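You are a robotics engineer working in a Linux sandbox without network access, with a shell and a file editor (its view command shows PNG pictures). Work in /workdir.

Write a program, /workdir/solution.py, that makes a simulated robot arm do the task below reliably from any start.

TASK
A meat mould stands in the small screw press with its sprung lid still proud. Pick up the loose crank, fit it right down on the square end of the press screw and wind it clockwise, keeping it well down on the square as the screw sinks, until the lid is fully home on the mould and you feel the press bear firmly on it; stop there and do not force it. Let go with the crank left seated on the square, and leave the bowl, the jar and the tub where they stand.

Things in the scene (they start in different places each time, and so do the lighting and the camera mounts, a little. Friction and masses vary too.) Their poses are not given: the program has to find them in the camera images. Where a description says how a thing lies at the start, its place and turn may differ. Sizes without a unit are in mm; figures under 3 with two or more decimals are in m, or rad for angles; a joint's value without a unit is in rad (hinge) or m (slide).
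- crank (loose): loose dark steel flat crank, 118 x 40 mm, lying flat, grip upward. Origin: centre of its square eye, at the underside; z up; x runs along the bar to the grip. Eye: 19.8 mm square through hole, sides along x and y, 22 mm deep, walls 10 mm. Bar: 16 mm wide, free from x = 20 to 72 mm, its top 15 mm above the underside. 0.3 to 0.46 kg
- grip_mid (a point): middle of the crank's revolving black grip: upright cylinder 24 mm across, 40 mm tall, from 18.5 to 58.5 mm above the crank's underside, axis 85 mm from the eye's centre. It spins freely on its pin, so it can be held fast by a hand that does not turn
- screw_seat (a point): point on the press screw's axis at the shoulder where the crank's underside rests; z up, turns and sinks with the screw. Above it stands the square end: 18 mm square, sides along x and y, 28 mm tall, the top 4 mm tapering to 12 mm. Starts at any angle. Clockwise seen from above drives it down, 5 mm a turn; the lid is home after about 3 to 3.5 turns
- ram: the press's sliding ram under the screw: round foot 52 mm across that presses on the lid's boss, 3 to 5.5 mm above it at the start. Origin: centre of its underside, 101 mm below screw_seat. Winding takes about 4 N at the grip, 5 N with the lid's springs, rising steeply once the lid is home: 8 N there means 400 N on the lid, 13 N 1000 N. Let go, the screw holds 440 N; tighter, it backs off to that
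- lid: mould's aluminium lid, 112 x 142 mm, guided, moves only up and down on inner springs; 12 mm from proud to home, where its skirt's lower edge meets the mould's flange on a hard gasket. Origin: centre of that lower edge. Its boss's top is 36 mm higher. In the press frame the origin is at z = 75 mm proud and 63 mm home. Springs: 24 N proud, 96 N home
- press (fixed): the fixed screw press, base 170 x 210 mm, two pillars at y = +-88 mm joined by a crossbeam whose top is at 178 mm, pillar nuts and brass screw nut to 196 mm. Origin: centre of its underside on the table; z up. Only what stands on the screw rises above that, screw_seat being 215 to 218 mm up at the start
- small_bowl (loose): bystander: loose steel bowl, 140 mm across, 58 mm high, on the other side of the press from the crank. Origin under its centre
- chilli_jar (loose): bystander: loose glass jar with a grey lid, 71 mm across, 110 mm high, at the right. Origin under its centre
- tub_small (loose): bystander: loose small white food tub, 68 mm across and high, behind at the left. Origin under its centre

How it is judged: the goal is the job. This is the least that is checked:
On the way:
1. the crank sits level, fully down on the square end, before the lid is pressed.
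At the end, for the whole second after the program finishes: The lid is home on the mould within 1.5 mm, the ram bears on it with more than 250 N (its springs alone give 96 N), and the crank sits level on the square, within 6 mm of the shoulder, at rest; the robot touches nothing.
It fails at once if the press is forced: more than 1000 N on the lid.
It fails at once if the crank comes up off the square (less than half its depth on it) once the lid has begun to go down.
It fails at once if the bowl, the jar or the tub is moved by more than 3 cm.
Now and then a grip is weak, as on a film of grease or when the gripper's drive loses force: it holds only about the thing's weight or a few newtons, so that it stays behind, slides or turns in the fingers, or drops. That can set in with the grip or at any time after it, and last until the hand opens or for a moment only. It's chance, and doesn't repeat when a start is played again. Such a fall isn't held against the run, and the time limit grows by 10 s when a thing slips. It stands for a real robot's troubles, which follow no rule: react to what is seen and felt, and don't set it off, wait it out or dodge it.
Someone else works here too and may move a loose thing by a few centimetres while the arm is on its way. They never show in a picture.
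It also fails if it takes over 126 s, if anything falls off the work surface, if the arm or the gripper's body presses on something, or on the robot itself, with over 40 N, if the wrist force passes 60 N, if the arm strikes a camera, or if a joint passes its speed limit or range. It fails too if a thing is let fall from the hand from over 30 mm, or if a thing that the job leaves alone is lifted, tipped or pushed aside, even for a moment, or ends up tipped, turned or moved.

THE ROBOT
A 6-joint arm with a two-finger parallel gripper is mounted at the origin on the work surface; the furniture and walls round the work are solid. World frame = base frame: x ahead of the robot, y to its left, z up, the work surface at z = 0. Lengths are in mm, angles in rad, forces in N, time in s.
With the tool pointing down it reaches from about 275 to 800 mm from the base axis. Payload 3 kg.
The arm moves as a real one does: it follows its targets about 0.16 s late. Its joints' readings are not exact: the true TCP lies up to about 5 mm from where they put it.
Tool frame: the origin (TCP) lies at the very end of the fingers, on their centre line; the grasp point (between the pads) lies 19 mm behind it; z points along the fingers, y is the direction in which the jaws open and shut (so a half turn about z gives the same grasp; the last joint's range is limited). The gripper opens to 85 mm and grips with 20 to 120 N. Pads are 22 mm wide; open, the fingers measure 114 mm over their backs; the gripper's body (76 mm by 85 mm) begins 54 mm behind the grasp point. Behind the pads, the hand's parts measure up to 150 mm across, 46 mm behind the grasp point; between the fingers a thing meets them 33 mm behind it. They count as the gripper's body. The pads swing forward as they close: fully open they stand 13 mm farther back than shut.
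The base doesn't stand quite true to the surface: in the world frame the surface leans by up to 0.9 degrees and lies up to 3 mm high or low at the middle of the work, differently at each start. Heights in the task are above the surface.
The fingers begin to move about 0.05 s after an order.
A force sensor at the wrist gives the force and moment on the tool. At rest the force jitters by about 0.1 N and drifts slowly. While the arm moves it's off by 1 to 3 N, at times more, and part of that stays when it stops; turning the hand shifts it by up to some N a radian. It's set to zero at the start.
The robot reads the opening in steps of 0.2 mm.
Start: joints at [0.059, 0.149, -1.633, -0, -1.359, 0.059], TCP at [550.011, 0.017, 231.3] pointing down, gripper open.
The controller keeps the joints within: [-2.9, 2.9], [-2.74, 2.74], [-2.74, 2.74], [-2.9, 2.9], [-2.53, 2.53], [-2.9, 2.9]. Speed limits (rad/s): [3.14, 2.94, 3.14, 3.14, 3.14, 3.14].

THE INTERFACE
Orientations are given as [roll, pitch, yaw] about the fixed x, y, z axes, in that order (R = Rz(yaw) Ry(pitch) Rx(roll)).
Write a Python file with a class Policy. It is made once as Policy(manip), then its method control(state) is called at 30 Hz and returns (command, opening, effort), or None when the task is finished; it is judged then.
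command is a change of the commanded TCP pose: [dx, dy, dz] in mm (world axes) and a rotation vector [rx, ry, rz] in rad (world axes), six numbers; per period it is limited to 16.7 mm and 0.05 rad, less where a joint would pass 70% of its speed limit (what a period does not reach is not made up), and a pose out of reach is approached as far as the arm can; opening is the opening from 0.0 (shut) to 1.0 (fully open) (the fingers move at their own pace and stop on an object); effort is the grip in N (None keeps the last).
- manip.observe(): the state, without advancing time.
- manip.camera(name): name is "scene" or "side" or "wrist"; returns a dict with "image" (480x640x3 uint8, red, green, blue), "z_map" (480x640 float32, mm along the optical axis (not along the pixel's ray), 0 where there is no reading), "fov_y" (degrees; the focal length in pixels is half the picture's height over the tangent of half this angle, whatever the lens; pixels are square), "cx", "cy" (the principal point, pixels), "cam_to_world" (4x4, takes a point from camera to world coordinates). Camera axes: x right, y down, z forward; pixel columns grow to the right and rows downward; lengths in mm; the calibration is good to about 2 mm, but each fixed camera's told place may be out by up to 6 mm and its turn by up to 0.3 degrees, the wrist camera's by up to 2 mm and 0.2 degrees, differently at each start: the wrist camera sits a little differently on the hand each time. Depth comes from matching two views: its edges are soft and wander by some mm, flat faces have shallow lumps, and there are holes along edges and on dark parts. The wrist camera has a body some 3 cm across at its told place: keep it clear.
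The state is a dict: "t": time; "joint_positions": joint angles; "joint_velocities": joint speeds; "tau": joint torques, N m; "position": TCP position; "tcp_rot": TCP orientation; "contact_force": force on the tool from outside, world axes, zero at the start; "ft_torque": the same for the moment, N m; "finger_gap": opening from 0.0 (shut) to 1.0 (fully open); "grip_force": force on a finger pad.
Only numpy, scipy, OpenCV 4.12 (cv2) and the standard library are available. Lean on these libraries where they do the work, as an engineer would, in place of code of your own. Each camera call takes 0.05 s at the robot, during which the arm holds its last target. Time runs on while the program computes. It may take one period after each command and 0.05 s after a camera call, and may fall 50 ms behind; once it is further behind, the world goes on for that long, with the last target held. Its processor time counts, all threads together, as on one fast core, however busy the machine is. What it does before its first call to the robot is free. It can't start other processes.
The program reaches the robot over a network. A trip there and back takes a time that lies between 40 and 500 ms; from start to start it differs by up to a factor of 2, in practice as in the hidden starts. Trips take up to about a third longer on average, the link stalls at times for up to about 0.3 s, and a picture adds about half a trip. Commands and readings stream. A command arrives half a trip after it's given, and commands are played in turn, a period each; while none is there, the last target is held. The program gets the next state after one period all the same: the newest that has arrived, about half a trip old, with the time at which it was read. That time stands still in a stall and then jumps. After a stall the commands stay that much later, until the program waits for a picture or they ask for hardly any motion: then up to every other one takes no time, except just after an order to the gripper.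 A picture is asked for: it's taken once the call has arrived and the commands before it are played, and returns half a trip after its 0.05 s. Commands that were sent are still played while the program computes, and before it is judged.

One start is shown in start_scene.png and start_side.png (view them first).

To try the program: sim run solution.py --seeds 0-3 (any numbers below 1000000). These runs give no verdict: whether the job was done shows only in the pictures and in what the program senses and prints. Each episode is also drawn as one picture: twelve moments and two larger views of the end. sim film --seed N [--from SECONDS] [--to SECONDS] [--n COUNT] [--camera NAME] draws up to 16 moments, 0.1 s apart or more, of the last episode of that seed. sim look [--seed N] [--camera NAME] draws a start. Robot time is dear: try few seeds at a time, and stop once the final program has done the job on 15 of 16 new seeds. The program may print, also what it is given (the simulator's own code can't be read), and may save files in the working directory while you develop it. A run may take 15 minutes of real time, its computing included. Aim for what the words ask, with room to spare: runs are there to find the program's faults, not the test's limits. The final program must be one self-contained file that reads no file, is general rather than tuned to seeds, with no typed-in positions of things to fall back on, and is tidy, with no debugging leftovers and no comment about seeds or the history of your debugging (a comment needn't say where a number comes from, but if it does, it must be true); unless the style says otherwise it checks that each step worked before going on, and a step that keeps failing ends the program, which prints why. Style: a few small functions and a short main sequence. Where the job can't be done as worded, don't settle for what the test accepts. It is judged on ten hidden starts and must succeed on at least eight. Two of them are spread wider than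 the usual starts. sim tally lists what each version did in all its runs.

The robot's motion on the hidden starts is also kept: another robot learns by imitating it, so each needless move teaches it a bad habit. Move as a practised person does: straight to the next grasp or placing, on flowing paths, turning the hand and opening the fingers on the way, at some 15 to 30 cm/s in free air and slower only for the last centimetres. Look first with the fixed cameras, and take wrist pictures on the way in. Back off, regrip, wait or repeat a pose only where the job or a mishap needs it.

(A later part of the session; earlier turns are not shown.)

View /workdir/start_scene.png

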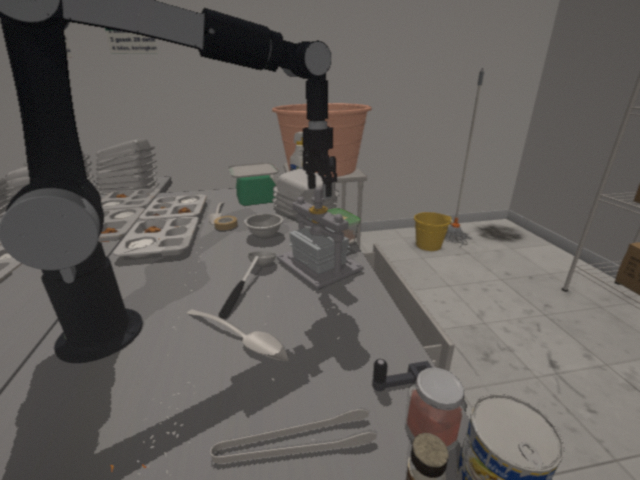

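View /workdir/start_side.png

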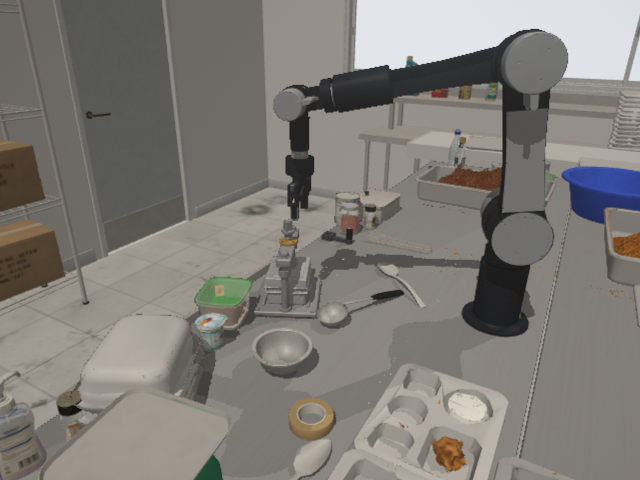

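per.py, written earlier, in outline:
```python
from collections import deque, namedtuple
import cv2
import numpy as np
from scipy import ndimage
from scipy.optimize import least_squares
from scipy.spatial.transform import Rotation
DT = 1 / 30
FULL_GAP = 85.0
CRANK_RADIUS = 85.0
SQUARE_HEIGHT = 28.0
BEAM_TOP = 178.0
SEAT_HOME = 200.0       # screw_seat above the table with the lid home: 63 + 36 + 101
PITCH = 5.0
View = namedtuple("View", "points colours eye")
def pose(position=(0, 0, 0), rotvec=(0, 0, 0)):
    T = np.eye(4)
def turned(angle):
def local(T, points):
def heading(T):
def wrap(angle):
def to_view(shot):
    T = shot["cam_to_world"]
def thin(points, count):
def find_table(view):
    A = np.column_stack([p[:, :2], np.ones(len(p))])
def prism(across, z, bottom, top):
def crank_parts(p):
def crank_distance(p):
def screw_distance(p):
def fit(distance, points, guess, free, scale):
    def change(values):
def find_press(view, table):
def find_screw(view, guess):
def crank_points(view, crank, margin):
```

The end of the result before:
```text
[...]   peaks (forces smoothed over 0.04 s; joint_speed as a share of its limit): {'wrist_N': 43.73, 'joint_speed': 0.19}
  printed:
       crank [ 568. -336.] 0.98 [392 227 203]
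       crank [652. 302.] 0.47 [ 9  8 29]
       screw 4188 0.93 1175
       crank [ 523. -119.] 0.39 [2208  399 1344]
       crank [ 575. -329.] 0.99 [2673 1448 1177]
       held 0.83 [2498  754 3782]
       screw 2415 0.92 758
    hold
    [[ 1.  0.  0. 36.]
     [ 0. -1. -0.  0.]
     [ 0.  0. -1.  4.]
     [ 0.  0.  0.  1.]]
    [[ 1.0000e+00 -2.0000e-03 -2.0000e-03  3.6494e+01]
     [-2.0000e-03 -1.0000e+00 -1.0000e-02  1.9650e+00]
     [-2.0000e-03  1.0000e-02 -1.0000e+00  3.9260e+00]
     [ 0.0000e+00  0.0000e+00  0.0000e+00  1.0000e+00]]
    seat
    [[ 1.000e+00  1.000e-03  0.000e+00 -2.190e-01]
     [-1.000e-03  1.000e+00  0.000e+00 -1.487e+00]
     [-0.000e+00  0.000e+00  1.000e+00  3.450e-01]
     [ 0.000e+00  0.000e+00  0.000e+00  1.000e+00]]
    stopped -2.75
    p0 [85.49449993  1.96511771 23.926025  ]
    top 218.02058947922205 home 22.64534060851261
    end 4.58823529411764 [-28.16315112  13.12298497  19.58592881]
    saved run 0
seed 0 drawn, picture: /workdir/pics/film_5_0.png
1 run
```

```bash
cd /workdir; cat > dump.py <<'E'
import sys,pickle,numpy as np,cv2
from scipy.spatial.transform import Rotation as Ro
np.set_printoptions(precision=2,suppress=True,linewidth=200,floatmode='fixed')
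d=pickle.load(open(f'data/run{sys.argv[1]}.pkl','rb')); tags=sys.argv[2].split(','); n=int(sys.argv[3]) if len(sys.argv)>3 else 3
for i,(st,T,o,tag) in enumerate(d['log']):
    if any(t in tag for t in tags) and i%n==0: print(i,tag[-14:],'%.2f'%st['t'],'cmd',T[:3,3],'pos',st['position'],'F',st['contact_force'],'M',st['ft_torque'],'gap %.1f %.0f'%(st['finger_gap']*85,st['grip_force']))
ims=[cv2.resize(s[1]['image'][...,::-1],None,fx=.75,fy=.75,interpolation=cv2.INTER_AREA) for s in d['shots']]
while len(ims)%4: ims.append(ims[0]*0)
cv2.imwrite('pics/a.png',np.vstack([np.hstack(ims[i:i+4]) for i in range(0,len(ims),4)]))
E
python3 dump.py 0 close,insert,seated,open,wind,stop 5
```

View /workdir/pics/a.png

View /workdir/pics/film_5_0.png

```text
105 close 5.19 cmd [ 523.95 -320.85    1.78] pos [ 524.27 -320.52   36.91] F [-0.13 -2.35 -0.88] M [-0.01 -0.02  0.01] gap 59.9 0
110 close 5.36 cmd [ 523.95 -320.85    1.78] pos [ 523.55 -320.25   11.33] F [ 0.57  0.14 -0.12] M [-0.01 -0.02 -0.01] gap 59.9 0
115 close 5.53 cmd [ 523.95 -320.85    1.78] pos [ 523.76 -320.41    2.49] F [ 0.62 -0.40 -0.01] M [-0.01 -0.03 -0.01] gap 53.1 0
120 close 5.69 cmd [ 523.95 -320.85    1.78] pos [ 524.24 -320.67    2.31] F [ 0.70 -0.17  0.19] M [-0.01 -0.02 -0.00] gap 28.2 0
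125 close 5.86 cmd [ 523.95 -320.85    1.78] pos [ 524.36 -320.88    2.51] F [ 0.55  0.06 16.16] M [ 0.05  0.00 -0.00] gap 13.9 63
130 close 6.03 cmd [ 523.95 -320.85    1.78] pos [ 524.37 -320.90    2.53] F [ 0.41 -0.29 16.02] M [-0.02  0.05 -0.01] gap 13.9 63
135 close 6.19 cmd [ 523.95 -320.85    1.78] pos [ 524.29 -320.85    2.38] F [ 1.62 -2.15  7.33] M [-0.36 -0.24  0.02] gap 13.9 62
140 close 6.36 cmd [ 523.95 -320.85    1.78] pos [ 524.27 -320.84    2.39] F [ 1.26 -1.31  3.68] M [-0.22 -0.12  0.01] gap 13.9 62
285 insert 11.81 cmd [573.53  -0.20 253.13] pos [573.79   0.15 253.80] F [-3.77 -1.33 -3.94] M [-0.04  0.13  0.03] gap 13.9 61
290 insert 11.97 cmd [573.52  -0.19 251.88] pos [573.84   0.06 254.41] F [-3.43 -1.42 -4.15] M [-0.04  0.13  0.04] gap 13.9 61
295 insert 12.14 cmd [573.50  -0.18 250.63] pos [573.79   0.01 254.36] F [-3.49 -1.16 -4.22] M [-0.05  0.13  0.04] gap 13.9 61
300 insert 12.31 cmd [573.49  -0.17 249.38] pos [573.82  -0.00 253.97] F [-3.57 -1.21 -3.97] M [-0.04  0.12  0.03] gap 13.9 61
305 insert 12.47 cmd [573.48  -0.16 248.13] pos [573.78  -0.02 253.01] F [-3.93 -0.92 -3.73] M [-0.05  0.13  0.03] gap 13.9 61
310 insert 12.64 cmd [573.47  -0.15 246.88] pos [573.78  -0.02 252.07] F [-3.69 -1.05 -3.81] M [-0.04  0.13  0.03] gap 13.9 61
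315 insert 12.80 cmd [573.45  -0.14 245.63] pos [573.80  -0.03 251.18] F [-3.70 -0.95 -3.88] M [-0.03  0.13  0.03] gap 13.9 61
320 insert 12.97 cmd [573.44  -0.13 244.38] pos [573.82  -0.03 250.16] F [-3.34 -1.30 -3.83] M [-0.04  0.12  0.03] gap 13.9 61
325 insert 13.14 cmd [573.43  -0.12 243.13] pos [573.82  -0.02 249.21] F [-3.33 -1.44 -3.81] M [-0.04  0.13  0.03] gap 13.9 61
330 insert 13.31 cmd [573.42  -0.11 241.88] pos [573.84  -0.03 248.23] F [-3.34 -1.32 -3.68] M [-0.04  0.12  0.03] gap 13.9 61
335 insert 13.47 cmd [573.40  -0.10 240.63] pos [573.67  -0.03 245.66] F [-4.24 -1.40 -3.78] M [-0.11  0.16  0.02] gap 13.9 60
340 insert 13.64 cmd [573.39  -0.09 239.38] pos [573.67  -0.06 243.86] F [-3.91 -1.68 -4.18] M [-0.13  0.15  0.04] gap 13.9 60
345 insert 13.81 cmd [573.38  -0.07 238.13] pos [573.69  -0.04 242.57] F [-4.04 -1.79 -3.78] M [-0.13  0.14  0.02] gap 13.9 60
350 insert 13.97 cmd [573.37  -0.06 236.88] pos [573.67  -0.04 241.28] F [-4.16 -1.55 -3.15] M [-0.12  0.13  0.04] gap 13.9 60
355 insert 14.14 cmd [573.35  -0.05 235.63] pos [573.68  -0.04 240.02] F [-3.49 -1.28 -4.10] M [-0.10  0.11  0.04] gap 13.9 60
360 insert 14.31 cmd [573.34  -0.04 234.38] pos [573.67  -0.05 238.78] F [-3.48 -1.34 -3.72] M [-0.09  0.09  0.06] gap 13.9 60
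365 insert 14.47 cmd [573.33  -0.03 233.13] pos [573.65  -0.05 237.51] F [-3.28 -1.48 -3.75] M [-0.09  0.07  0.04] gap 13.9 60
370 insert 14.64 cmd [573.32  -0.02 231.88] pos [573.64  -0.04 236.27] F [-3.23 -1.73 -4.04] M [-0.09  0.06  0.04] gap 13.9 60
375 insert 14.81 cmd [573.30  -0.01 230.63] pos [573.64  -0.05 235.03] F [-2.80 -1.27 -3.65] M [-0.10  0.02  0.05] gap 13.9 60
380 insert 14.97 cmd [573.29  -0.00 229.38] pos [573.62  -0.05 233.78] F [-3.07 -1.45 -3.88] M [-0.11  0.01  0.06] gap 13.9 60
385 insert 15.14 cmd [573.28   0.01 228.13] pos [573.62  -0.05 232.54] F [-3.19 -1.49 -3.85] M [-0.13 -0.03  0.07] gap 13.9 60
390 insert 15.31 cmd [573.27   0.02 226.88] pos [573.61  -0.07 231.28] F [-2.94 -1.76 -3.92] M [-0.15 -0.06  0.07] gap 13.9 60
395 insert 15.47 cmd [573.25   0.03 225.63] pos [573.59  -0.06 230.04] F [-2.44 -1.97 -3.83] M [-0.16 -0.08  0.07] gap 13.9 60
400 insert 15.64 cmd [573.24   0.04 224.38] pos [573.58  -0.06 228.78] F [-1.99 -2.29 -3.74] M [-0.17 -0.12  0.08] gap 13.9 60
405 insert 15.81 cmd [573.23   0.05 223.13] pos [573.56  -0.06 227.52] F [-2.12 -2.10 -3.59] M [-0.18 -0.13  0.06] gap 13.9 60
410 insert 15.97 cmd [573.22   0.06 221.88] pos [573.55  -0.07 226.29] F [-2.11 -1.72 -3.77] M [-0.20 -0.14  0.08] gap 13.9 60
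415 insert 16.14 cmd [573.21   0.07 220.63] pos [573.52  -0.09 225.01] F [-1.72 -1.94 -3.76] M [-0.20 -0.16  0.08] gap 13.9 60
420 seated 16.31 cmd [573.20   0.08 219.88] pos [573.51  -0.08 223.76] F [-1.91 -2.52 -3.57] M [-0.21 -0.18  0.08] gap 13.9 60
425 seated 16.48 cmd [573.20   0.08 219.88] pos [573.50  -0.10 222.74] F [-2.80 -2.15 -0.96] M [-0.26 -0.03  0.07] gap 13.9 59
430 seated 16.64 cmd [573.20   0.08 219.88] pos [573.68  -0.06 222.14] F [-4.10 -0.94  6.36] M [-0.02  0.25  0.01] gap 13.9 60
435 seated 16.81 cmd [573.20   0.08 219.88] pos [573.77  -0.06 221.85] F [-4.95 -0.21  8.28] M [ 0.12  0.35 -0.00] gap 13.9 60
440 seated 16.98 cmd [573.20   0.08 219.88] pos [573.78  -0.05 221.80] F [-4.84 -0.48  8.35] M [ 0.10  0.36 -0.00] gap 13.9 60
445 seated 17.14 cmd [573.20   0.08 219.88] pos [573.78  -0.03 221.81] F [-4.77 -0.30  8.48] M [0.10 0.36 0.00] gap 13.9 60
450 open 17.84 cmd [573.20   0.08 219.88] pos [573.79  -0.04 221.81] F [-4.82 -0.37  8.39] M [ 0.10  0.36 -0.00] gap 13.9 60
455 open 18.01 cmd [573.20   0.08 219.88] pos [573.79  -0.03 221.81] F [-4.87 -0.53  8.54] M [ 0.10  0.36 -0.01] gap 13.9 60
460 open 18.18 cmd [573.20   0.08 219.88] pos [573.79  -0.04 221.80] F [-4.64 -0.46  8.32] M [ 0.10  0.36 -0.01] gap 13.9 60
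465 open 18.33 cmd [573.20   0.08 219.88] pos [573.15  -0.08 220.61] F [-3.49 -1.43  0.51] M [-0.04  0.12  0.03] gap 34.7 0
470 open 18.51 cmd [573.20   0.08 219.88] pos [573.39  -0.07 220.04] F [-3.69 -1.24  0.17] M [-0.05  0.12  0.04] gap 50.1 0
475 open 18.68 cmd [573.20   0.08 219.88] pos [573.39  -0.08 220.05] F [-3.54 -1.36  0.17] M [-0.04  0.12  0.03] gap 50.1 0
480 open 18.84 cmd [573.20   0.08 219.88] pos [573.39  -0.07 220.02] F [-3.73 -1.39 -0.08] M [-0.06  0.12  0.03] gap 50.1 0
485 open 19.00 cmd [573.20   0.08 219.88] pos [573.39  -0.07 220.04] F [-3.72 -1.56  0.17] M [-0.04  0.12  0.03] gap 50.1 0
490 open 19.18 cmd [573.20   0.08 219.88] pos [573.39  -0.07 220.05] F [-3.61 -1.22  0.11] M [-0.04  0.12  0.04] gap 50.1 0
540 close2 21.92 cmd [596.33  43.20 242.77] pos [596.56  43.36 243.21] F [-3.72 -1.18  0.17] M [-0.04  0.12  0.02] gap 50.1 0
545 close2 22.08 cmd [596.33  43.20 242.77] pos [596.56  43.37 243.21] F [-3.67 -1.18  0.11] M [-0.04  0.12  0.03] gap 50.1 0
550 close2 22.25 cmd [596.33  43.20 242.77] pos [596.56  43.37 243.20] F [-3.72 -1.30 -0.12] M [-0.03  0.12  0.02] gap 50.1 0
555 close2 22.42 cmd [596.33  43.20 242.77] pos [596.57  43.35 243.21] F [-3.65 -1.23  0.00] M [-0.04  0.11  0.04] gap 28.0 0
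560 close2 22.58 cmd [596.33  43.20 242.77] pos [596.58  43.39 243.25] F [-2.92 -0.24  1.79] M [0.11 0.02 0.02] gap 22.7 41
565 close2 22.75 cmd [596.33  43.20 242.77] pos [596.58  43.38 243.24] F [-2.89 -0.25  1.70] M [0.10 0.04 0.03] gap 22.7 40
570 close2 22.92 cmd [596.33  43.20 242.77] pos [596.59  43.39 243.24] F [-2.94 -0.35  1.79] M [0.11 0.03 0.03] gap 22.7 40
575 close2 23.08 cmd [596.33  43.20 242.77] pos [596.58  43.38 243.24] F [-3.03 -0.23  1.70] M [0.10 0.03 0.03] gap 22.7 40
580 close2 23.25 cmd [596.33  43.20 242.77] pos [596.58  43.37 243.24] F [-2.91 -0.28  1.78] M [0.11 0.03 0.03] gap 22.7 40
585 wind 23.95 cmd [596.69  43.02 242.76] pos [596.57  43.40 243.23] F [-2.86 -0.31  1.79] M [0.11 0.03 0.04] gap 22.7 40
590 wind 24.12 cmd [599.63  41.46 242.69] pos [596.58  43.38 243.25] F [-3.00 -0.17  1.95] M [0.11 0.03 0.03] gap 22.7 40
595 wind 24.28 cmd [605.33  38.00 242.54] pos [596.58  43.38 243.21] F [-2.92 -0.16  1.80] M [0.10 0.04 0.02] gap 22.7 40
600 wind 24.45 cmd [613.31  31.99 242.32] pos [596.93  43.34 243.75] F [-5.40 -4.47 -1.81] M [-0.58  0.39  0.03] gap 22.7 40
605 wind 24.62 cmd [622.76  22.61 242.02] pos [598.33  43.23 243.33] F [-9.19 -9.59 -1.95] M [-1.71  1.20  0.03] gap 22.7 40
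610 wind 24.78 cmd [632.13   9.34 241.66] pos [603.11  40.44 243.32] F [-13.74  -7.65   2.12] M [-1.12  1.91  0.05] gap 22.7 41
615 wind 24.95 cmd [638.93  -5.84 241.31] pos [610.68  35.07 243.28] F [-13.25  -6.08   1.41] M [-0.89  2.04  0.04] gap 22.7 41
620 wind 25.12 cmd [642.64 -22.06 240.97] pos [620.05  26.47 243.14] F [-13.83  -4.42   1.87] M [-0.47  2.11  0.04] gap 22.7 41
625 wind 25.28 cmd [643.12 -38.69 240.67] pos [629.60  14.24 243.00] F [-12.55  -2.39   4.83] M [0.03 2.13 0.03] gap 22.7 41
630 wind 25.45 cmd [640.34 -55.10 240.40] pos [637.10  -0.18 242.97] F [-11.83   0.76   6.17] M [0.56 2.09 0.02] gap 22.7 41
635 wind 25.62 cmd [634.43 -70.65 240.17] pos [641.72 -15.80 243.09] F [-9.18  2.09  8.55] M [ 1.06  1.93 -0.01] gap 22.7 42
640 wind 25.78 cmd [625.60 -84.75 239.99] pos [643.21 -32.02 243.34] F [-6.10  4.89 11.20] M [ 1.47  1.45 -0.04] gap 22.7 43
645 wind 25.95 cmd [614.19 -96.86 239.84] pos [642.14 -48.26 243.39] F [-9.54  5.64 14.81] M [ 1.94  2.40 -0.02] gap 22.7 45
650 wind 26.12 cmd [ 600.64 -106.52  239.74] pos [637.84 -63.99 242.37] F [ 0.18  1.88 18.04] M [ 1.46  0.37 -0.02] gap 22.7 50
655 wind 26.28 cmd [ 585.47 -113.35  239.67] pos [630.41 -78.82 242.81] F [ 1.21  1.84 17.76] M [ 1.26 -0.16 -0.02] gap 22.7 49
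660 wind 26.45 cmd [ 569.25 -117.10  239.65] pos [620.30 -91.94 242.99] F [ 5.68 -3.85 16.92] M [ 0.37 -1.10 -0.03] gap 22.7 48
665 wind 26.62 cmd [ 552.62 -117.62  239.65] pos [ 607.89 -102.97  243.17] F [ 7.00 -8.39 16.85] M [-0.82 -1.81 -0.06] gap 22.7 48
670 wind 26.78 cmd [ 536.21 -114.88  239.68] pos [ 593.05 -111.60  243.39] F [  6.63 -14.84  15.33] M [-1.75 -1.86 -0.08] gap 22.7 46
675 wind 26.92 cmd [ 520.64 -109.01  239.73] pos [ 580.08 -116.33  243.54] F [  6.12 -17.27  15.47] M [-2.52 -1.73 -0.09] gap 22.7 45
680 wind 26.92 cmd [ 506.51 -100.21  239.79] pos [ 580.08 -116.33  243.54] F [  6.12 -17.27  15.47] M [-2.52 -1.73 -0.09] gap 22.7 45
685 wind 27.28 cmd [494.38 -88.82 239.85] pos [ 545.39 -118.38  244.09] F [ -2.18 -24.18  14.43] M [-3.75 -0.29 -0.06] gap 22.7 44
690 wind 27.45 cmd [484.69 -75.30 239.91] pos [ 541.54 -117.85  243.85] F [ -2.43 -25.86  19.57] M [-4.02 -0.21 -0.06] gap 22.7 44
695 wind 27.62 cmd [477.82 -60.14 239.95] pos [ 527.47 -115.29  243.31] F [ -1.65 -10.12  13.99] M [-1.18 -0.45 -0.01] gap 22.7 44
700 wind 27.78 cmd [474.03 -43.93 239.97] pos [ 512.29 -108.15  243.04] F [ -5.07 -10.96  14.07] M [-1.64  0.06  0.01] gap 22.7 44
705 wind 27.95 cmd [473.48 -27.30 239.96] pos [499.01 -97.83 243.17] F [-10.89 -16.56  15.56] M [-2.42  1.03  0.01] gap 22.7 44
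710 wind 28.12 cmd [476.18 -10.88 239.92] pos [488.29 -85.28 243.25] F [-19.95 -19.06  18.96] M [-3.07  2.67  0.03] gap 22.7 44
715 stop 28.28 cmd [478.15  -4.51 239.89] pos [479.92 -70.68 243.20] F [-28.88 -18.01  22.01] M [-2.92  4.08  0.07] gap 22.7 45
720 stop 28.45 cmd [478.15  -4.51 239.89] pos [474.38 -54.21 243.20] F [-35.16 -14.00  24.52] M [-2.14  5.07  0.10] gap 22.7 45
725 stop 28.62 cmd [478.15  -4.51 239.89] pos [472.32 -36.96 243.18] F [-37.83  -7.02  25.23] M [-1.05  5.79  0.13] gap 22.7 45
730 stop 28.78 cmd [478.15  -4.51 239.89] pos [473.21 -19.71 243.17] F [-28.08  -2.43  21.54] M [-0.24  3.69  0.10] gap 22.7 45
735 stop 28.95 cmd [478.15  -4.51 239.89] pos [475.01  -9.76 243.12] F [-14.71  -1.62  16.06] M [-0.42  1.47  0.06] gap 22.7 44
740 stop 29.12 cmd [478.15  -4.51 239.89] pos [475.43  -8.67 243.11] F [-16.19  -1.75  16.66] M [-0.31  1.80  0.07] gap 22.7 44
745 stop 29.28 cmd [478.15  -4.51 239.89] pos [475.45  -8.64 243.12] F [-16.42  -1.90  16.46] M [-0.31  1.79  0.07] gap 22.7 44
750 stop 29.45 cmd [478.15  -4.51 239.89] pos [475.44  -8.65 243.11] F [-16.57  -1.57  16.59] M [-0.31  1.78  0.07] gap 22.7 44
755 stop 29.62 cmd [478.15  -4.51 239.89] pos [475.46  -8.64 243.13] F [-16.58  -1.65  16.58] M [-0.29  1.79  0.07] gap 22.7 44
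760 open2 30.15 cmd [478.15  -4.51 239.89] pos [475.45  -8.65 243.13] F [-16.48  -1.79  16.61] M [-0.29  1.79  0.07] gap 22.7 44
765 open2 30.48 cmd [478.15  -4.51 239.89] pos [475.45  -8.65 243.11] F [-16.35  -1.57  16.57] M [-0.28  1.78  0.07] gap 22.7 44
770 open2 30.65 cmd [478.15  -4.51 239.89] pos [475.54  -8.55 242.94] F [-5.28 -0.61  0.05] M [0.07 0.50 0.06] gap 25.0 1
775 open2 30.82 cmd [478.15  -4.51 239.89] pos [478.05  -7.44 241.94] F [-3.63 -1.46  0.36] M [-0.04  0.12  0.03] gap 49.4 0
780 open2 30.98 cmd [478.15  -4.51 239.89] pos [478.65  -5.68 241.64] F [-3.99 -1.37  0.44] M [-0.05  0.14  0.03] gap 59.9 0
785 open2 31.15 cmd [478.15  -4.51 239.89] pos [479.02  -4.86 241.58] F [-3.71 -1.33  0.18] M [-0.04  0.12  0.04] gap 59.9 0
790 open2 31.32 cmd [478.15  -4.51 239.89] pos [479.18  -4.61 241.55] F [-3.49 -1.27  0.14] M [-0.04  0.13  0.03] gap 59.9 0
795 open2 31.48 cmd [478.15  -4.51 239.89] pos [479.24  -4.51 241.54] F [-3.63 -1.24  0.27] M [-0.04  0.13  0.03] gap 59.9 0
800 open2 31.65 cmd [478.15  -4.51 239.89] pos [479.28  -4.47 241.53] F [-3.56 -1.46  0.06] M [-0.04  0.13  0.04] gap 59.9 0
805 open2 31.82 cmd [478.15  -4.51 241.73] pos [478.68  -4.50 240.79] F [-3.18 -1.14  0.23] M [-0.04  0.12  0.03] gap 59.9 0
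810 open2 31.98 cmd [478.15  -4.51 261.16] pos [478.43  -4.50 240.50] F [-3.45 -1.25  0.21] M [-0.04  0.12  0.03] gap 59.9 0
815 open2 32.14 cmd [478.15  -4.51 288.82] pos [478.44  -4.51 240.50] F [-3.52 -1.36  0.18] M [-0.04  0.12  0.03] gap 59.9 0
820 open2 32.32 cmd [478.15  -4.51 299.81] pos [478.41  -4.50 240.51] F [-2.88 -1.57 -0.19] M [-0.05  0.09  0.03] gap 59.9 0
825 open2 32.48 cmd [478.15  -4.51 299.89] pos [476.13  -4.65 253.52] F [-3.09  0.30  1.39] M [-0.05  0.13  0.03] gap 59.9 0
830 open2 32.65 cmd [478.15  -4.51 299.89] pos [478.35  -4.50 282.47] F [-3.12 -2.09  0.37] M [-0.04  0.12  0.04] gap 59.9 0
835 open2 32.82 cmd [478.15  -4.51 299.89] pos [478.67  -4.50 297.35] F [-3.42 -1.66  1.05] M [-0.04  0.13  0.04] gap 59.9 0
```

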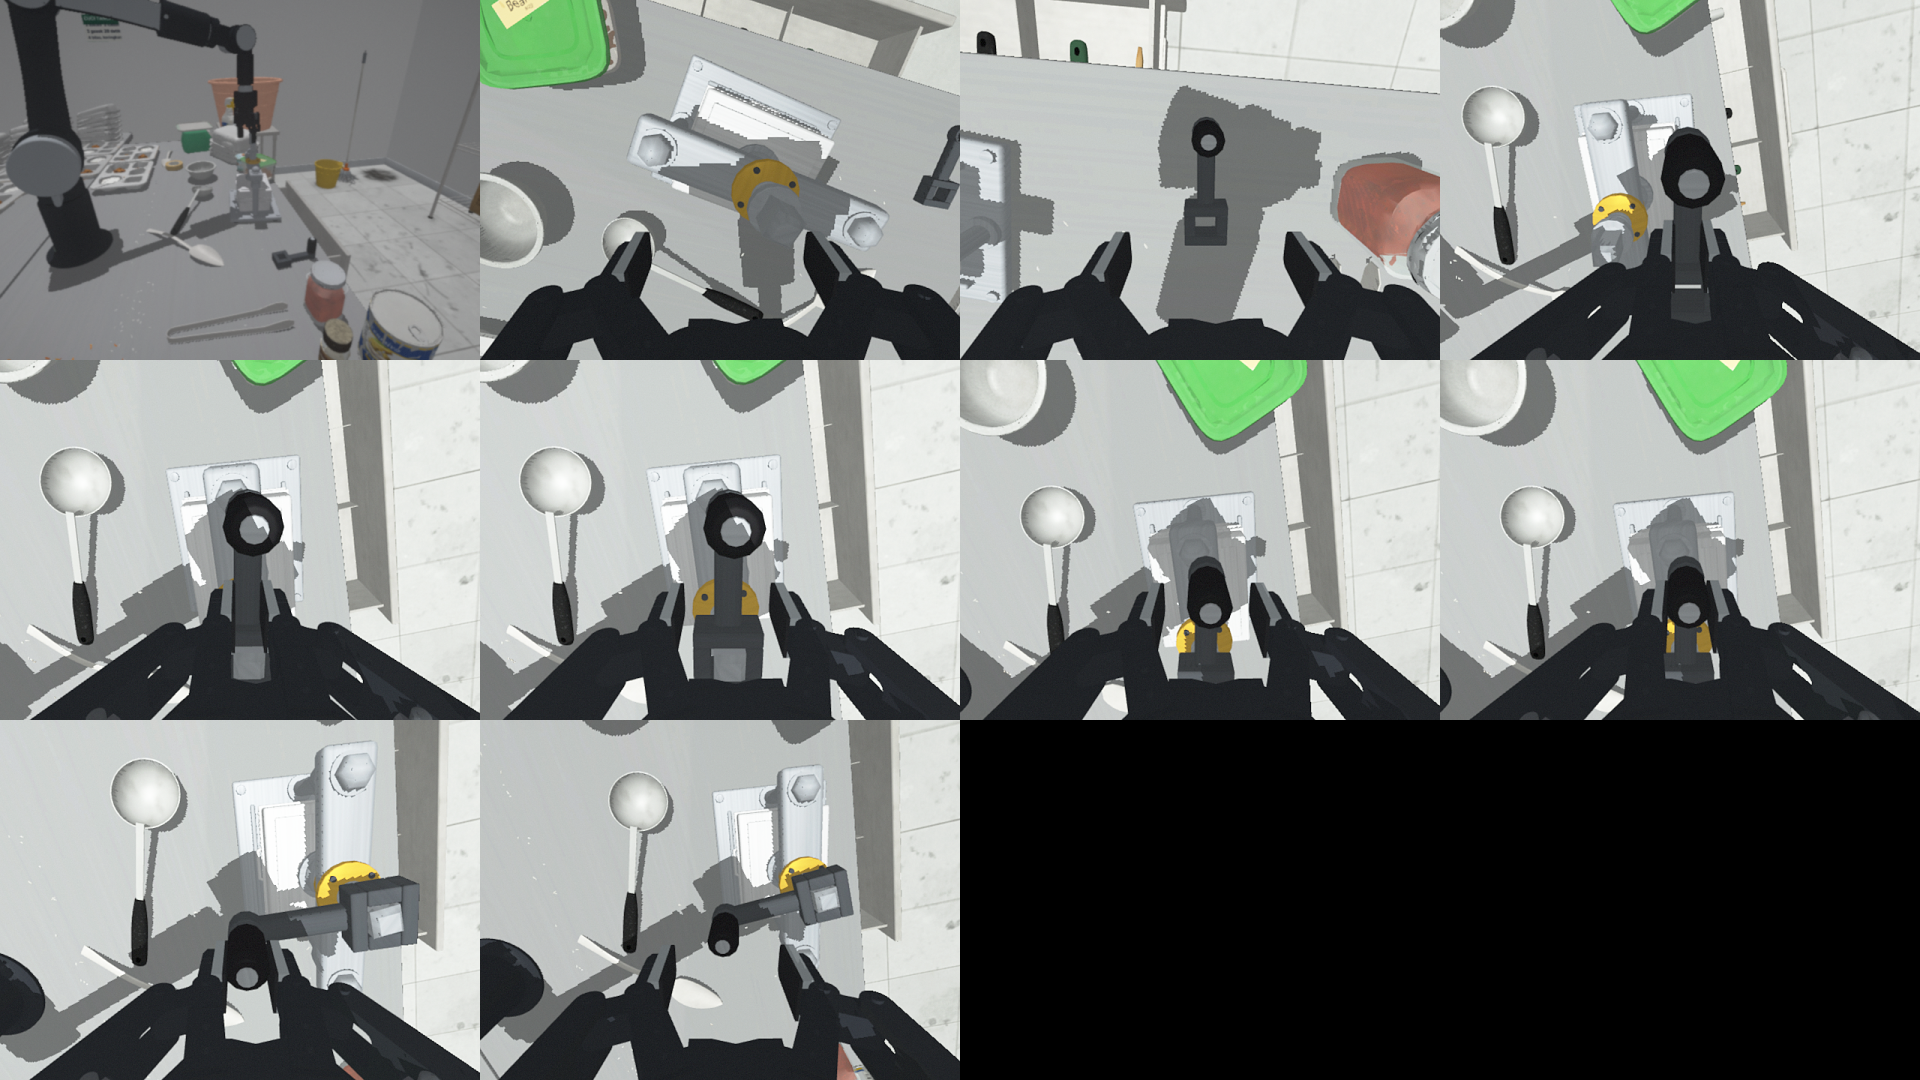

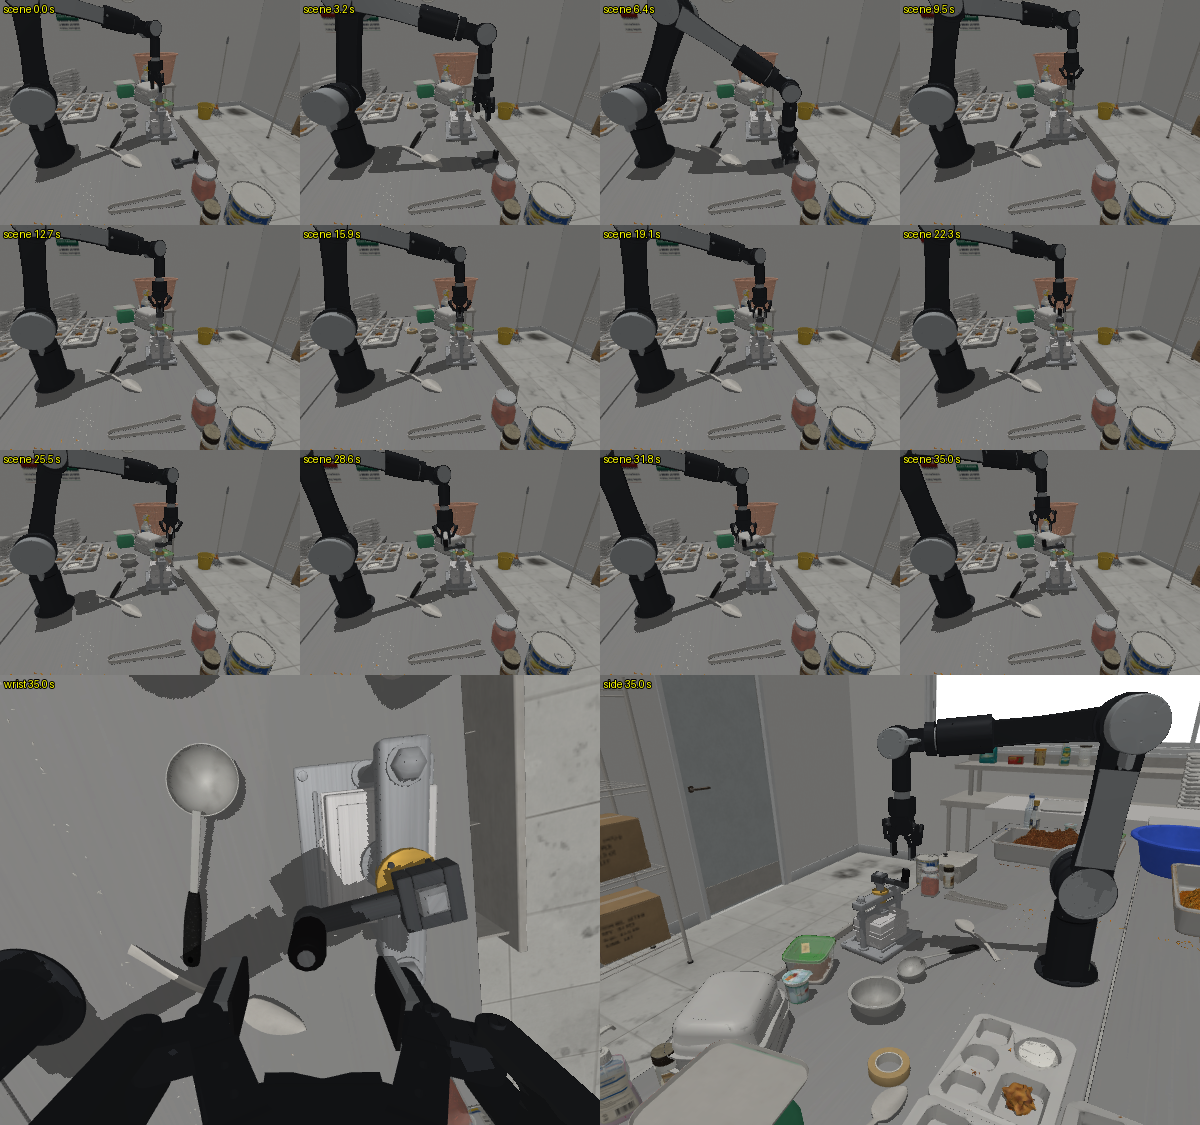

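```bash
cd /workdir; cat > wind.py <<'E'
import sys,pickle,numpy as np
from per import *
np.set_printoptions(precision=2,suppress=True,linewidth=200,floatmode='fixed')
d=pickle.load(open(f'data/run{sys.argv[1]}.pkl','rb')); n=int(sys.argv[2]); seat=d['seat']; L=d['log']
i0=[i for i,l in enumerate(L) if 'wind' in l[3]][0]
j=[i for i in range(i0) if L[i][0]['grip_force']<1][-1]-5
f0=L[j][0]['contact_force']; m0=L[j][0]['ft_torque']
lo=int(sys.argv[3]) if len(sys.argv)>3 else 0; hi=int(sys.argv[4]) if len(sys.argv)>4 else 99999
P=np.array([local(seat,l[0]['position']) for l in L[i0:]]); C=np.array([local(seat,l[1][:3,3]) for l in L[i0:]])
A=np.unwrap(np.arctan2(P[:,1],P[:,0])); B=np.unwrap(np.arctan2(C[:,1],C[:,0]))
for k in range(0,len(P),n):
    if not lo<=k<=hi: continue
    st,T,o,tag=L[i0+k]; a=A[k]; M=np.array([[np.cos(a),np.sin(a),0],[np.sin(a),-np.cos(a),0],[0,0,1]])@seat[:3,:3].T
    F=st['contact_force']-f0; R=Rotation.from_euler('xyz',st['tcp_rot']).as_matrix()
    mom=st['ft_torque']-m0-np.cross(R[:,2]*0.155,F)
    print(k,'%.2f cmd a%7.1f r%5.1f z%5.1f| a%7.1f r%5.1f z%5.1f'%(st['t'],-np.degrees(B[k]),np.hypot(*C[k,:2]),C[k,2]-B[k]*5/6.283,-np.degrees(a),np.hypot(*P[k,:2]),P[k,2]-a*5/6.283),'F',M@F,'M',(M@mom)[:2],'tilt',np.degrees(M@-R[:,2])[:2],'g%.1f'%(st['finger_gap']*85))
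E
python3 wind.py 0 4 0 200
cat > t2.py <<'E'
from per import *
import pickle
np.set_printoptions(precision=2,suppress=True)
d=pickle.load(open('data/run0.pkl','rb')); seat=d['seat']
for i,a in ((4,0),(5,0),(6,0),(7,0),(8,-262),(9,-262)):
    n,c,st,T=d['shots'][i]; v=to_view(c); cr=seat@turned(np.radians(a))
    for m in (10,4,2):
        cr,_=fit(crank_distance,thin(crank_points(v,cr,m),2000),cr,range(6),m/8)
    r=np.linalg.inv(seat)@cr; print(i,r[:3,3],Rotation.from_matrix(r[:3,:3]).as_euler('xyz',degrees=True), 'hand in crank',local(cr,st['position']))
p=local(cr,v.points)
for nm,k in (('bar',(p[:,0]>25)&(p[:,0]<65)&(abs(p[:,1])<12)&(p[:,2]>-5)),('grip',(np.hypot(p[:,0]-85,p[:,1])<16)&(p[:,2]>-5))):
    q=p[k]
    for z in range(-4,64,3):
        s=q[(q[:,2]>=z)&(q[:,2]<z+3)]
        if len(s)>5: print(nm,z,len(s),np.percentile(abs(s[:,1]) if nm=='bar' else np.hypot(s[:,0]-85,s[:,1]),[10,50,90]))
E
python3 t2.py
```

```text
0 23.38 cmd a   -1.2 r 85.5 z 23.9| a   -1.2 r 85.8 z 24.4 F [1.23 0.26 1.85] M [ 0.02 -0.02] tilt [ 0.06 -0.59] g22.7
4 24.05 cmd a    0.0 r 85.5 z 23.9| a   -1.2 r 85.8 z 24.4 F [1.29 0.24 1.84] M [ 0.02 -0.04] tilt [ 0.06 -0.59] g22.7
8 24.18 cmd a    2.7 r 85.5 z 23.9| a   -1.2 r 85.8 z 24.4 F [1.17 0.10 1.91] M [ 0.01 -0.02] tilt [ 0.06 -0.59] g22.7
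12 24.32 cmd a    6.8 r 85.5 z 23.9| a   -1.2 r 85.8 z 24.4 F [1.30 0.12 1.85] M [ 0.00 -0.05] tilt [ 0.06 -0.60] g22.7
16 24.45 cmd a   12.4 r 85.5 z 23.9| a   -1.0 r 85.9 z 24.9 F [-3.59 -0.05 -1.68] M [-0.02 -0.05] tilt [ 0.04 -0.63] g22.7
20 24.58 cmd a   19.3 r 85.5 z 23.9| a   -0.4 r 86.3 z 24.7 F [-9.24 -0.38 -1.91] M [ 0.01 -0.32] tilt [ 0.12 -0.52] g22.7
24 24.72 cmd a   27.7 r 85.5 z 23.9| a    1.8 r 86.5 z 24.4 F [-11.25  -3.32  -0.11] M [ 0.03 -0.23] tilt [ 0.23 -0.45] g22.7
28 24.85 cmd a   36.7 r 85.4 z 23.9| a    5.7 r 86.3 z 24.7 F [-10.04  -4.24   1.01] M [ 0.32 -0.34] tilt [ 0.23 -0.42] g22.7
32 24.98 cmd a   45.6 r 85.4 z 23.9| a   11.2 r 86.2 z 24.8 F [-10.50  -4.72   1.99] M [ 0.28 -0.20] tilt [ 0.18 -0.44] g22.7
36 25.12 cmd a   54.6 r 85.3 z 23.9| a   18.2 r 86.1 z 24.9 F [-9.45 -4.80  1.91] M [ 0.32 -0.27] tilt [ 0.11 -0.46] g22.7
40 25.25 cmd a   63.5 r 85.2 z 23.9| a   26.4 r 85.9 z 25.1 F [-8.15 -2.53  4.49] M [ 0.76 -0.40] tilt [ 0.02 -0.48] g22.7
44 25.38 cmd a   72.5 r 85.1 z 23.9| a   35.0 r 85.8 z 25.3 F [-8.05 -5.60  5.39] M [ 0.38 -0.35] tilt [-0.10 -0.49] g22.7
48 25.52 cmd a   81.5 r 85.1 z 23.9| a   43.7 r 85.6 z 25.6 F [-5.50 -3.73  6.30] M [ 0.78 -0.71] tilt [-0.22 -0.48] g22.7
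52 25.65 cmd a   90.5 r 85.0 z 23.9| a   52.5 r 85.4 z 26.0 F [-4.82 -5.34  8.99] M [ 0.63 -0.80] tilt [-0.37 -0.44] g22.7
56 25.78 cmd a   99.5 r 84.9 z 23.9| a   61.3 r 85.1 z 26.5 F [-2.40 -6.32 11.24] M [ 0.56 -0.95] tilt [-0.51 -0.38] g22.7
60 25.91 cmd a  108.5 r 84.8 z 23.9| a   69.5 r 85.1 z 26.7 F [-3.23 -5.71 14.40] M [ 0.68 -1.25] tilt [-0.56 -0.30] g22.7
64 26.05 cmd a  117.5 r 84.7 z 23.9| a   78.7 r 85.7 z 26.1 F [-6.32 -3.64 14.28] M [ 0.70 -1.06] tilt [-0.49 -0.23] g22.7
68 26.18 cmd a  126.5 r 84.7 z 23.9| a   87.7 r 85.5 z 26.3 F [ 0.62 -4.53 16.16] M [ 0.58 -0.98] tilt [-0.52 -0.15] g22.7
72 26.32 cmd a  135.5 r 84.6 z 23.9| a   96.6 r 85.4 z 26.7 F [ 4.24 -4.72 17.19] M [ 0.51 -0.99] tilt [-0.66  0.00] g22.7
76 26.45 cmd a  144.5 r 84.6 z 23.9| a  105.4 r 85.5 z 27.0 F [ 8.36 -4.58 17.15] M [ 0.41 -0.71] tilt [-0.77  0.18] g22.7
80 26.58 cmd a  153.6 r 84.5 z 23.9| a  114.4 r 85.6 z 27.2 F [12.41 -4.81 16.59] M [ 0.34 -0.42] tilt [-0.83  0.39] g22.7
84 26.72 cmd a  162.6 r 84.5 z 23.9| a  123.4 r 85.6 z 27.5 F [14.77 -4.40 15.84] M [ 0.40 -0.17] tilt [-0.83  0.55] g22.7
88 26.85 cmd a  171.7 r 84.5 z 23.9| a  132.7 r 85.8 z 27.7 F [16.62 -3.35 15.67] M [0.59 0.01] tilt [-0.83  0.62] g22.7
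92 26.92 cmd a  180.7 r 84.5 z 23.9| a  137.3 r 85.9 z 27.8 F [17.78 -5.31 15.82] M [0.30 0.09] tilt [-0.82  0.66] g22.7
96 26.92 cmd a  189.7 r 84.5 z 23.9| a  137.3 r 85.9 z 27.8 F [17.78 -5.31 15.82] M [0.30 0.09] tilt [-0.82  0.66] g22.7
100 27.25 cmd a  198.8 r 84.5 z 23.9| a  159.5 r 86.0 z 28.2 F [23.37 -4.25 15.25] M [0.28 0.01] tilt [-0.69  0.72] g22.7
104 27.38 cmd a  207.8 r 84.5 z 23.9| a  161.9 r 86.1 z 28.4 F [22.34 -5.05 15.52] M [0.24 0.15] tilt [-0.66  0.70] g22.7
108 27.52 cmd a  216.8 r 84.6 z 23.9| a  166.3 r 86.4 z 27.9 F [20.88 -5.95 20.16] M [0.11 0.22] tilt [-0.61  0.72] g22.7
112 27.65 cmd a  225.9 r 84.6 z 23.9| a  174.8 r 87.7 z 27.3 F [ 6.28 -4.53 12.34] M [ 0.14 -0.40] tilt [-0.49  0.68] g22.7
116 27.78 cmd a  234.9 r 84.7 z 23.9| a  183.6 r 87.8 z 27.2 F [ 8.92 -3.70 14.26] M [ 0.29 -0.06] tilt [-0.42  0.68] g22.7
120 27.92 cmd a  243.9 r 84.8 z 23.9| a  192.4 r 87.6 z 27.3 F [14.48 -6.05 14.53] M [-0.04 -0.12] tilt [-0.36  0.68] g22.7
124 28.04 cmd a  252.9 r 84.9 z 23.9| a  200.6 r 87.3 z 27.3 F [19.45 -5.13 18.30] M [0.11 0.08] tilt [-0.30  0.70] g22.7
128 28.18 cmd a  261.9 r 84.9 z 23.9| a  209.8 r 86.8 z 27.2 F [28.15 -4.14 20.21] M [0.21 0.25] tilt [-0.21  0.73] g22.7
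132 28.32 cmd a  261.9 r 84.9 z 23.9| a  218.9 r 86.6 z 27.2 F [30.44 -3.45 22.77] M [0.31 0.24] tilt [-0.22  0.70] g22.7
136 28.45 cmd a  261.9 r 84.9 z 23.9| a  228.1 r 86.3 z 27.1 F [33.77 -4.43 24.43] M [0.11 0.06] tilt [-0.25  0.68] g22.7
140 28.58 cmd a  261.9 r 84.9 z 23.9| a  237.4 r 86.0 z 27.1 F [33.33 -4.61 24.90] M [0.03 0.45] tilt [-0.24  0.71] g22.7
144 28.71 cmd a  261.9 r 84.9 z 23.9| a  246.1 r 85.7 z 27.1 F [34.02 -3.35 25.85] M [0.16 0.30] tilt [-0.19  0.75] g22.7
148 28.85 cmd a  261.9 r 84.9 z 23.9| a  255.1 r 86.4 z 27.2 F [12.13 -4.48 16.59] M [ 0.03 -0.48] tilt [0.06 0.76] g22.7
152 28.98 cmd a  261.9 r 84.9 z 23.9| a  258.3 r 86.3 z 27.1 F [10.71 -3.54 15.80] M [ 0.17 -0.36] tilt [0.26 0.71] g22.7
156 29.12 cmd a  261.9 r 84.9 z 23.9| a  258.7 r 86.3 z 27.1 F [12.02 -3.90 16.66] M [ 0.11 -0.33] tilt [0.26 0.71] g22.7
160 29.25 cmd a  261.9 r 84.9 z 23.9| a  258.7 r 86.2 z 27.1 F [12.53 -3.86 16.62] M [ 0.11 -0.42] tilt [0.27 0.71] g22.7
164 29.38 cmd a  261.9 r 84.9 z 23.9| a  258.7 r 86.3 z 27.1 F [12.13 -4.06 16.47] M [ 0.08 -0.35] tilt [0.26 0.71] g22.7
168 29.52 cmd a  261.9 r 84.9 z 23.9| a  258.7 r 86.2 z 27.1 F [12.37 -3.76 16.70] M [ 0.12 -0.38] tilt [0.26 0.71] g22.7
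172 29.65 cmd a  261.9 r 84.9 z 23.9| a  258.7 r 86.2 z 27.1 F [12.18 -3.84 16.42] M [ 0.09 -0.37] tilt [0.27 0.71] g22.7
176 30.15 cmd a  261.9 r 84.9 z 23.9| a  258.7 r 86.3 z 27.1 F [12.30 -4.02 16.60] M [ 0.06 -0.37] tilt [0.26 0.71] g22.7
180 30.45 cmd a  261.9 r 84.9 z 23.9| a  258.7 r 86.3 z 27.1 F [12.27 -3.85 16.56] M [ 0.08 -0.37] tilt [0.26 0.71] g22.7
184 30.58 cmd a  261.9 r 84.9 z 23.9| a  258.7 r 86.3 z 27.1 F [12.35 -3.88 16.38] M [ 0.07 -0.39] tilt [0.26 0.71] g22.7
188 30.72 cmd a  261.9 r 84.9 z 23.9| a  259.1 r 84.6 z 26.6 F [ 0.59 -0.13  0.10] M [ 0.00 -0.12] tilt [0.52 0.61] g34.7
192 30.85 cmd a  261.9 r 84.9 z 23.9| a  260.4 r 84.2 z 25.8 F [0.02 0.64 0.26] M [ 0.10 -0.00] tilt [0.57 0.36] g54.4
196 30.98 cmd a  261.9 r 84.9 z 23.9| a  261.3 r 84.1 z 25.7 F [ 0.24 -0.15  0.56] M [-0.01 -0.03] tilt [0.63 0.24] g59.9
200 31.11 cmd a  261.9 r 84.9 z 23.9| a  261.8 r 84.0 z 25.6 F [-0.08 -0.15  0.17] M [-0.01  0.01] tilt [0.66 0.16] g59.9
4 [-1.02  2.22  1.23] [-0.84  5.63 -3.15] hand in crank [37.3   1.18  5.58]
5 [-0.84 -0.27  1.22] [ 0.12  5.33 -0.99] hand in crank [37.09  2.64  3.58]
6 [-1.14 -0.35  1.38] [-0.92  5.24 -0.07] hand in crank [84.42  1.83 30.85]
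7 [-1.1  -0.48  1.35] [-0.66  5.45  0.49] hand in crank [84.31  1.21 31.21]
8 [ 0.1  -0.99 -3.72] [  0.5    1.76 100.16] hand in crank [86.35  1.86 29.88]
9 [ 0.43 -0.86 -2.76] [  0.56   5.08 107.69] hand in crank [ 77.46 -13.59  90.79]
bar 5 11 [7.82 8.19 9.71]
bar 8 83 [7.85 8.22 8.63]
bar 11 230 [3.75 7.58 8.46]
bar 14 1076 [0.66 3.18 6.48]
grip 5 9 [12.07 12.43 12.71]
grip 8 35 [12.32 12.96 14.24]
grip 11 71 [12.38 13.14 14.93]
grip 14 225 [11.28 12.58 15.15]
grip 17 45 [10.92 11.21 11.65]
grip 20 30 [11.28 11.69 12.11]
grip 23 36 [11.57 11.92 12.36]
grip 26 52 [11.74 11.96 12.4 ]
grip 29 51 [11.66 12.08 12.41]
grip 32 42 [11.6  12.03 12.4 ]
grip 35 40 [11.69 12.07 12.44]
grip 38 43 [11.6  12.12 12.73]
grip 41 57 [11.76 12.25 12.79]
grip 44 80 [11.61 12.19 12.66]
grip 47 84 [11.47 12.07 12.65]
grip 50 65 [11.54 11.97 12.43]
grip 53 116 [10.32 11.52 12.18]
grip 56 394 [ 6.24  8.68 10.72]
grip 59 387 [2.21 4.89 7.31]
grip 62 13 [1.55 2.62 4.43]
```

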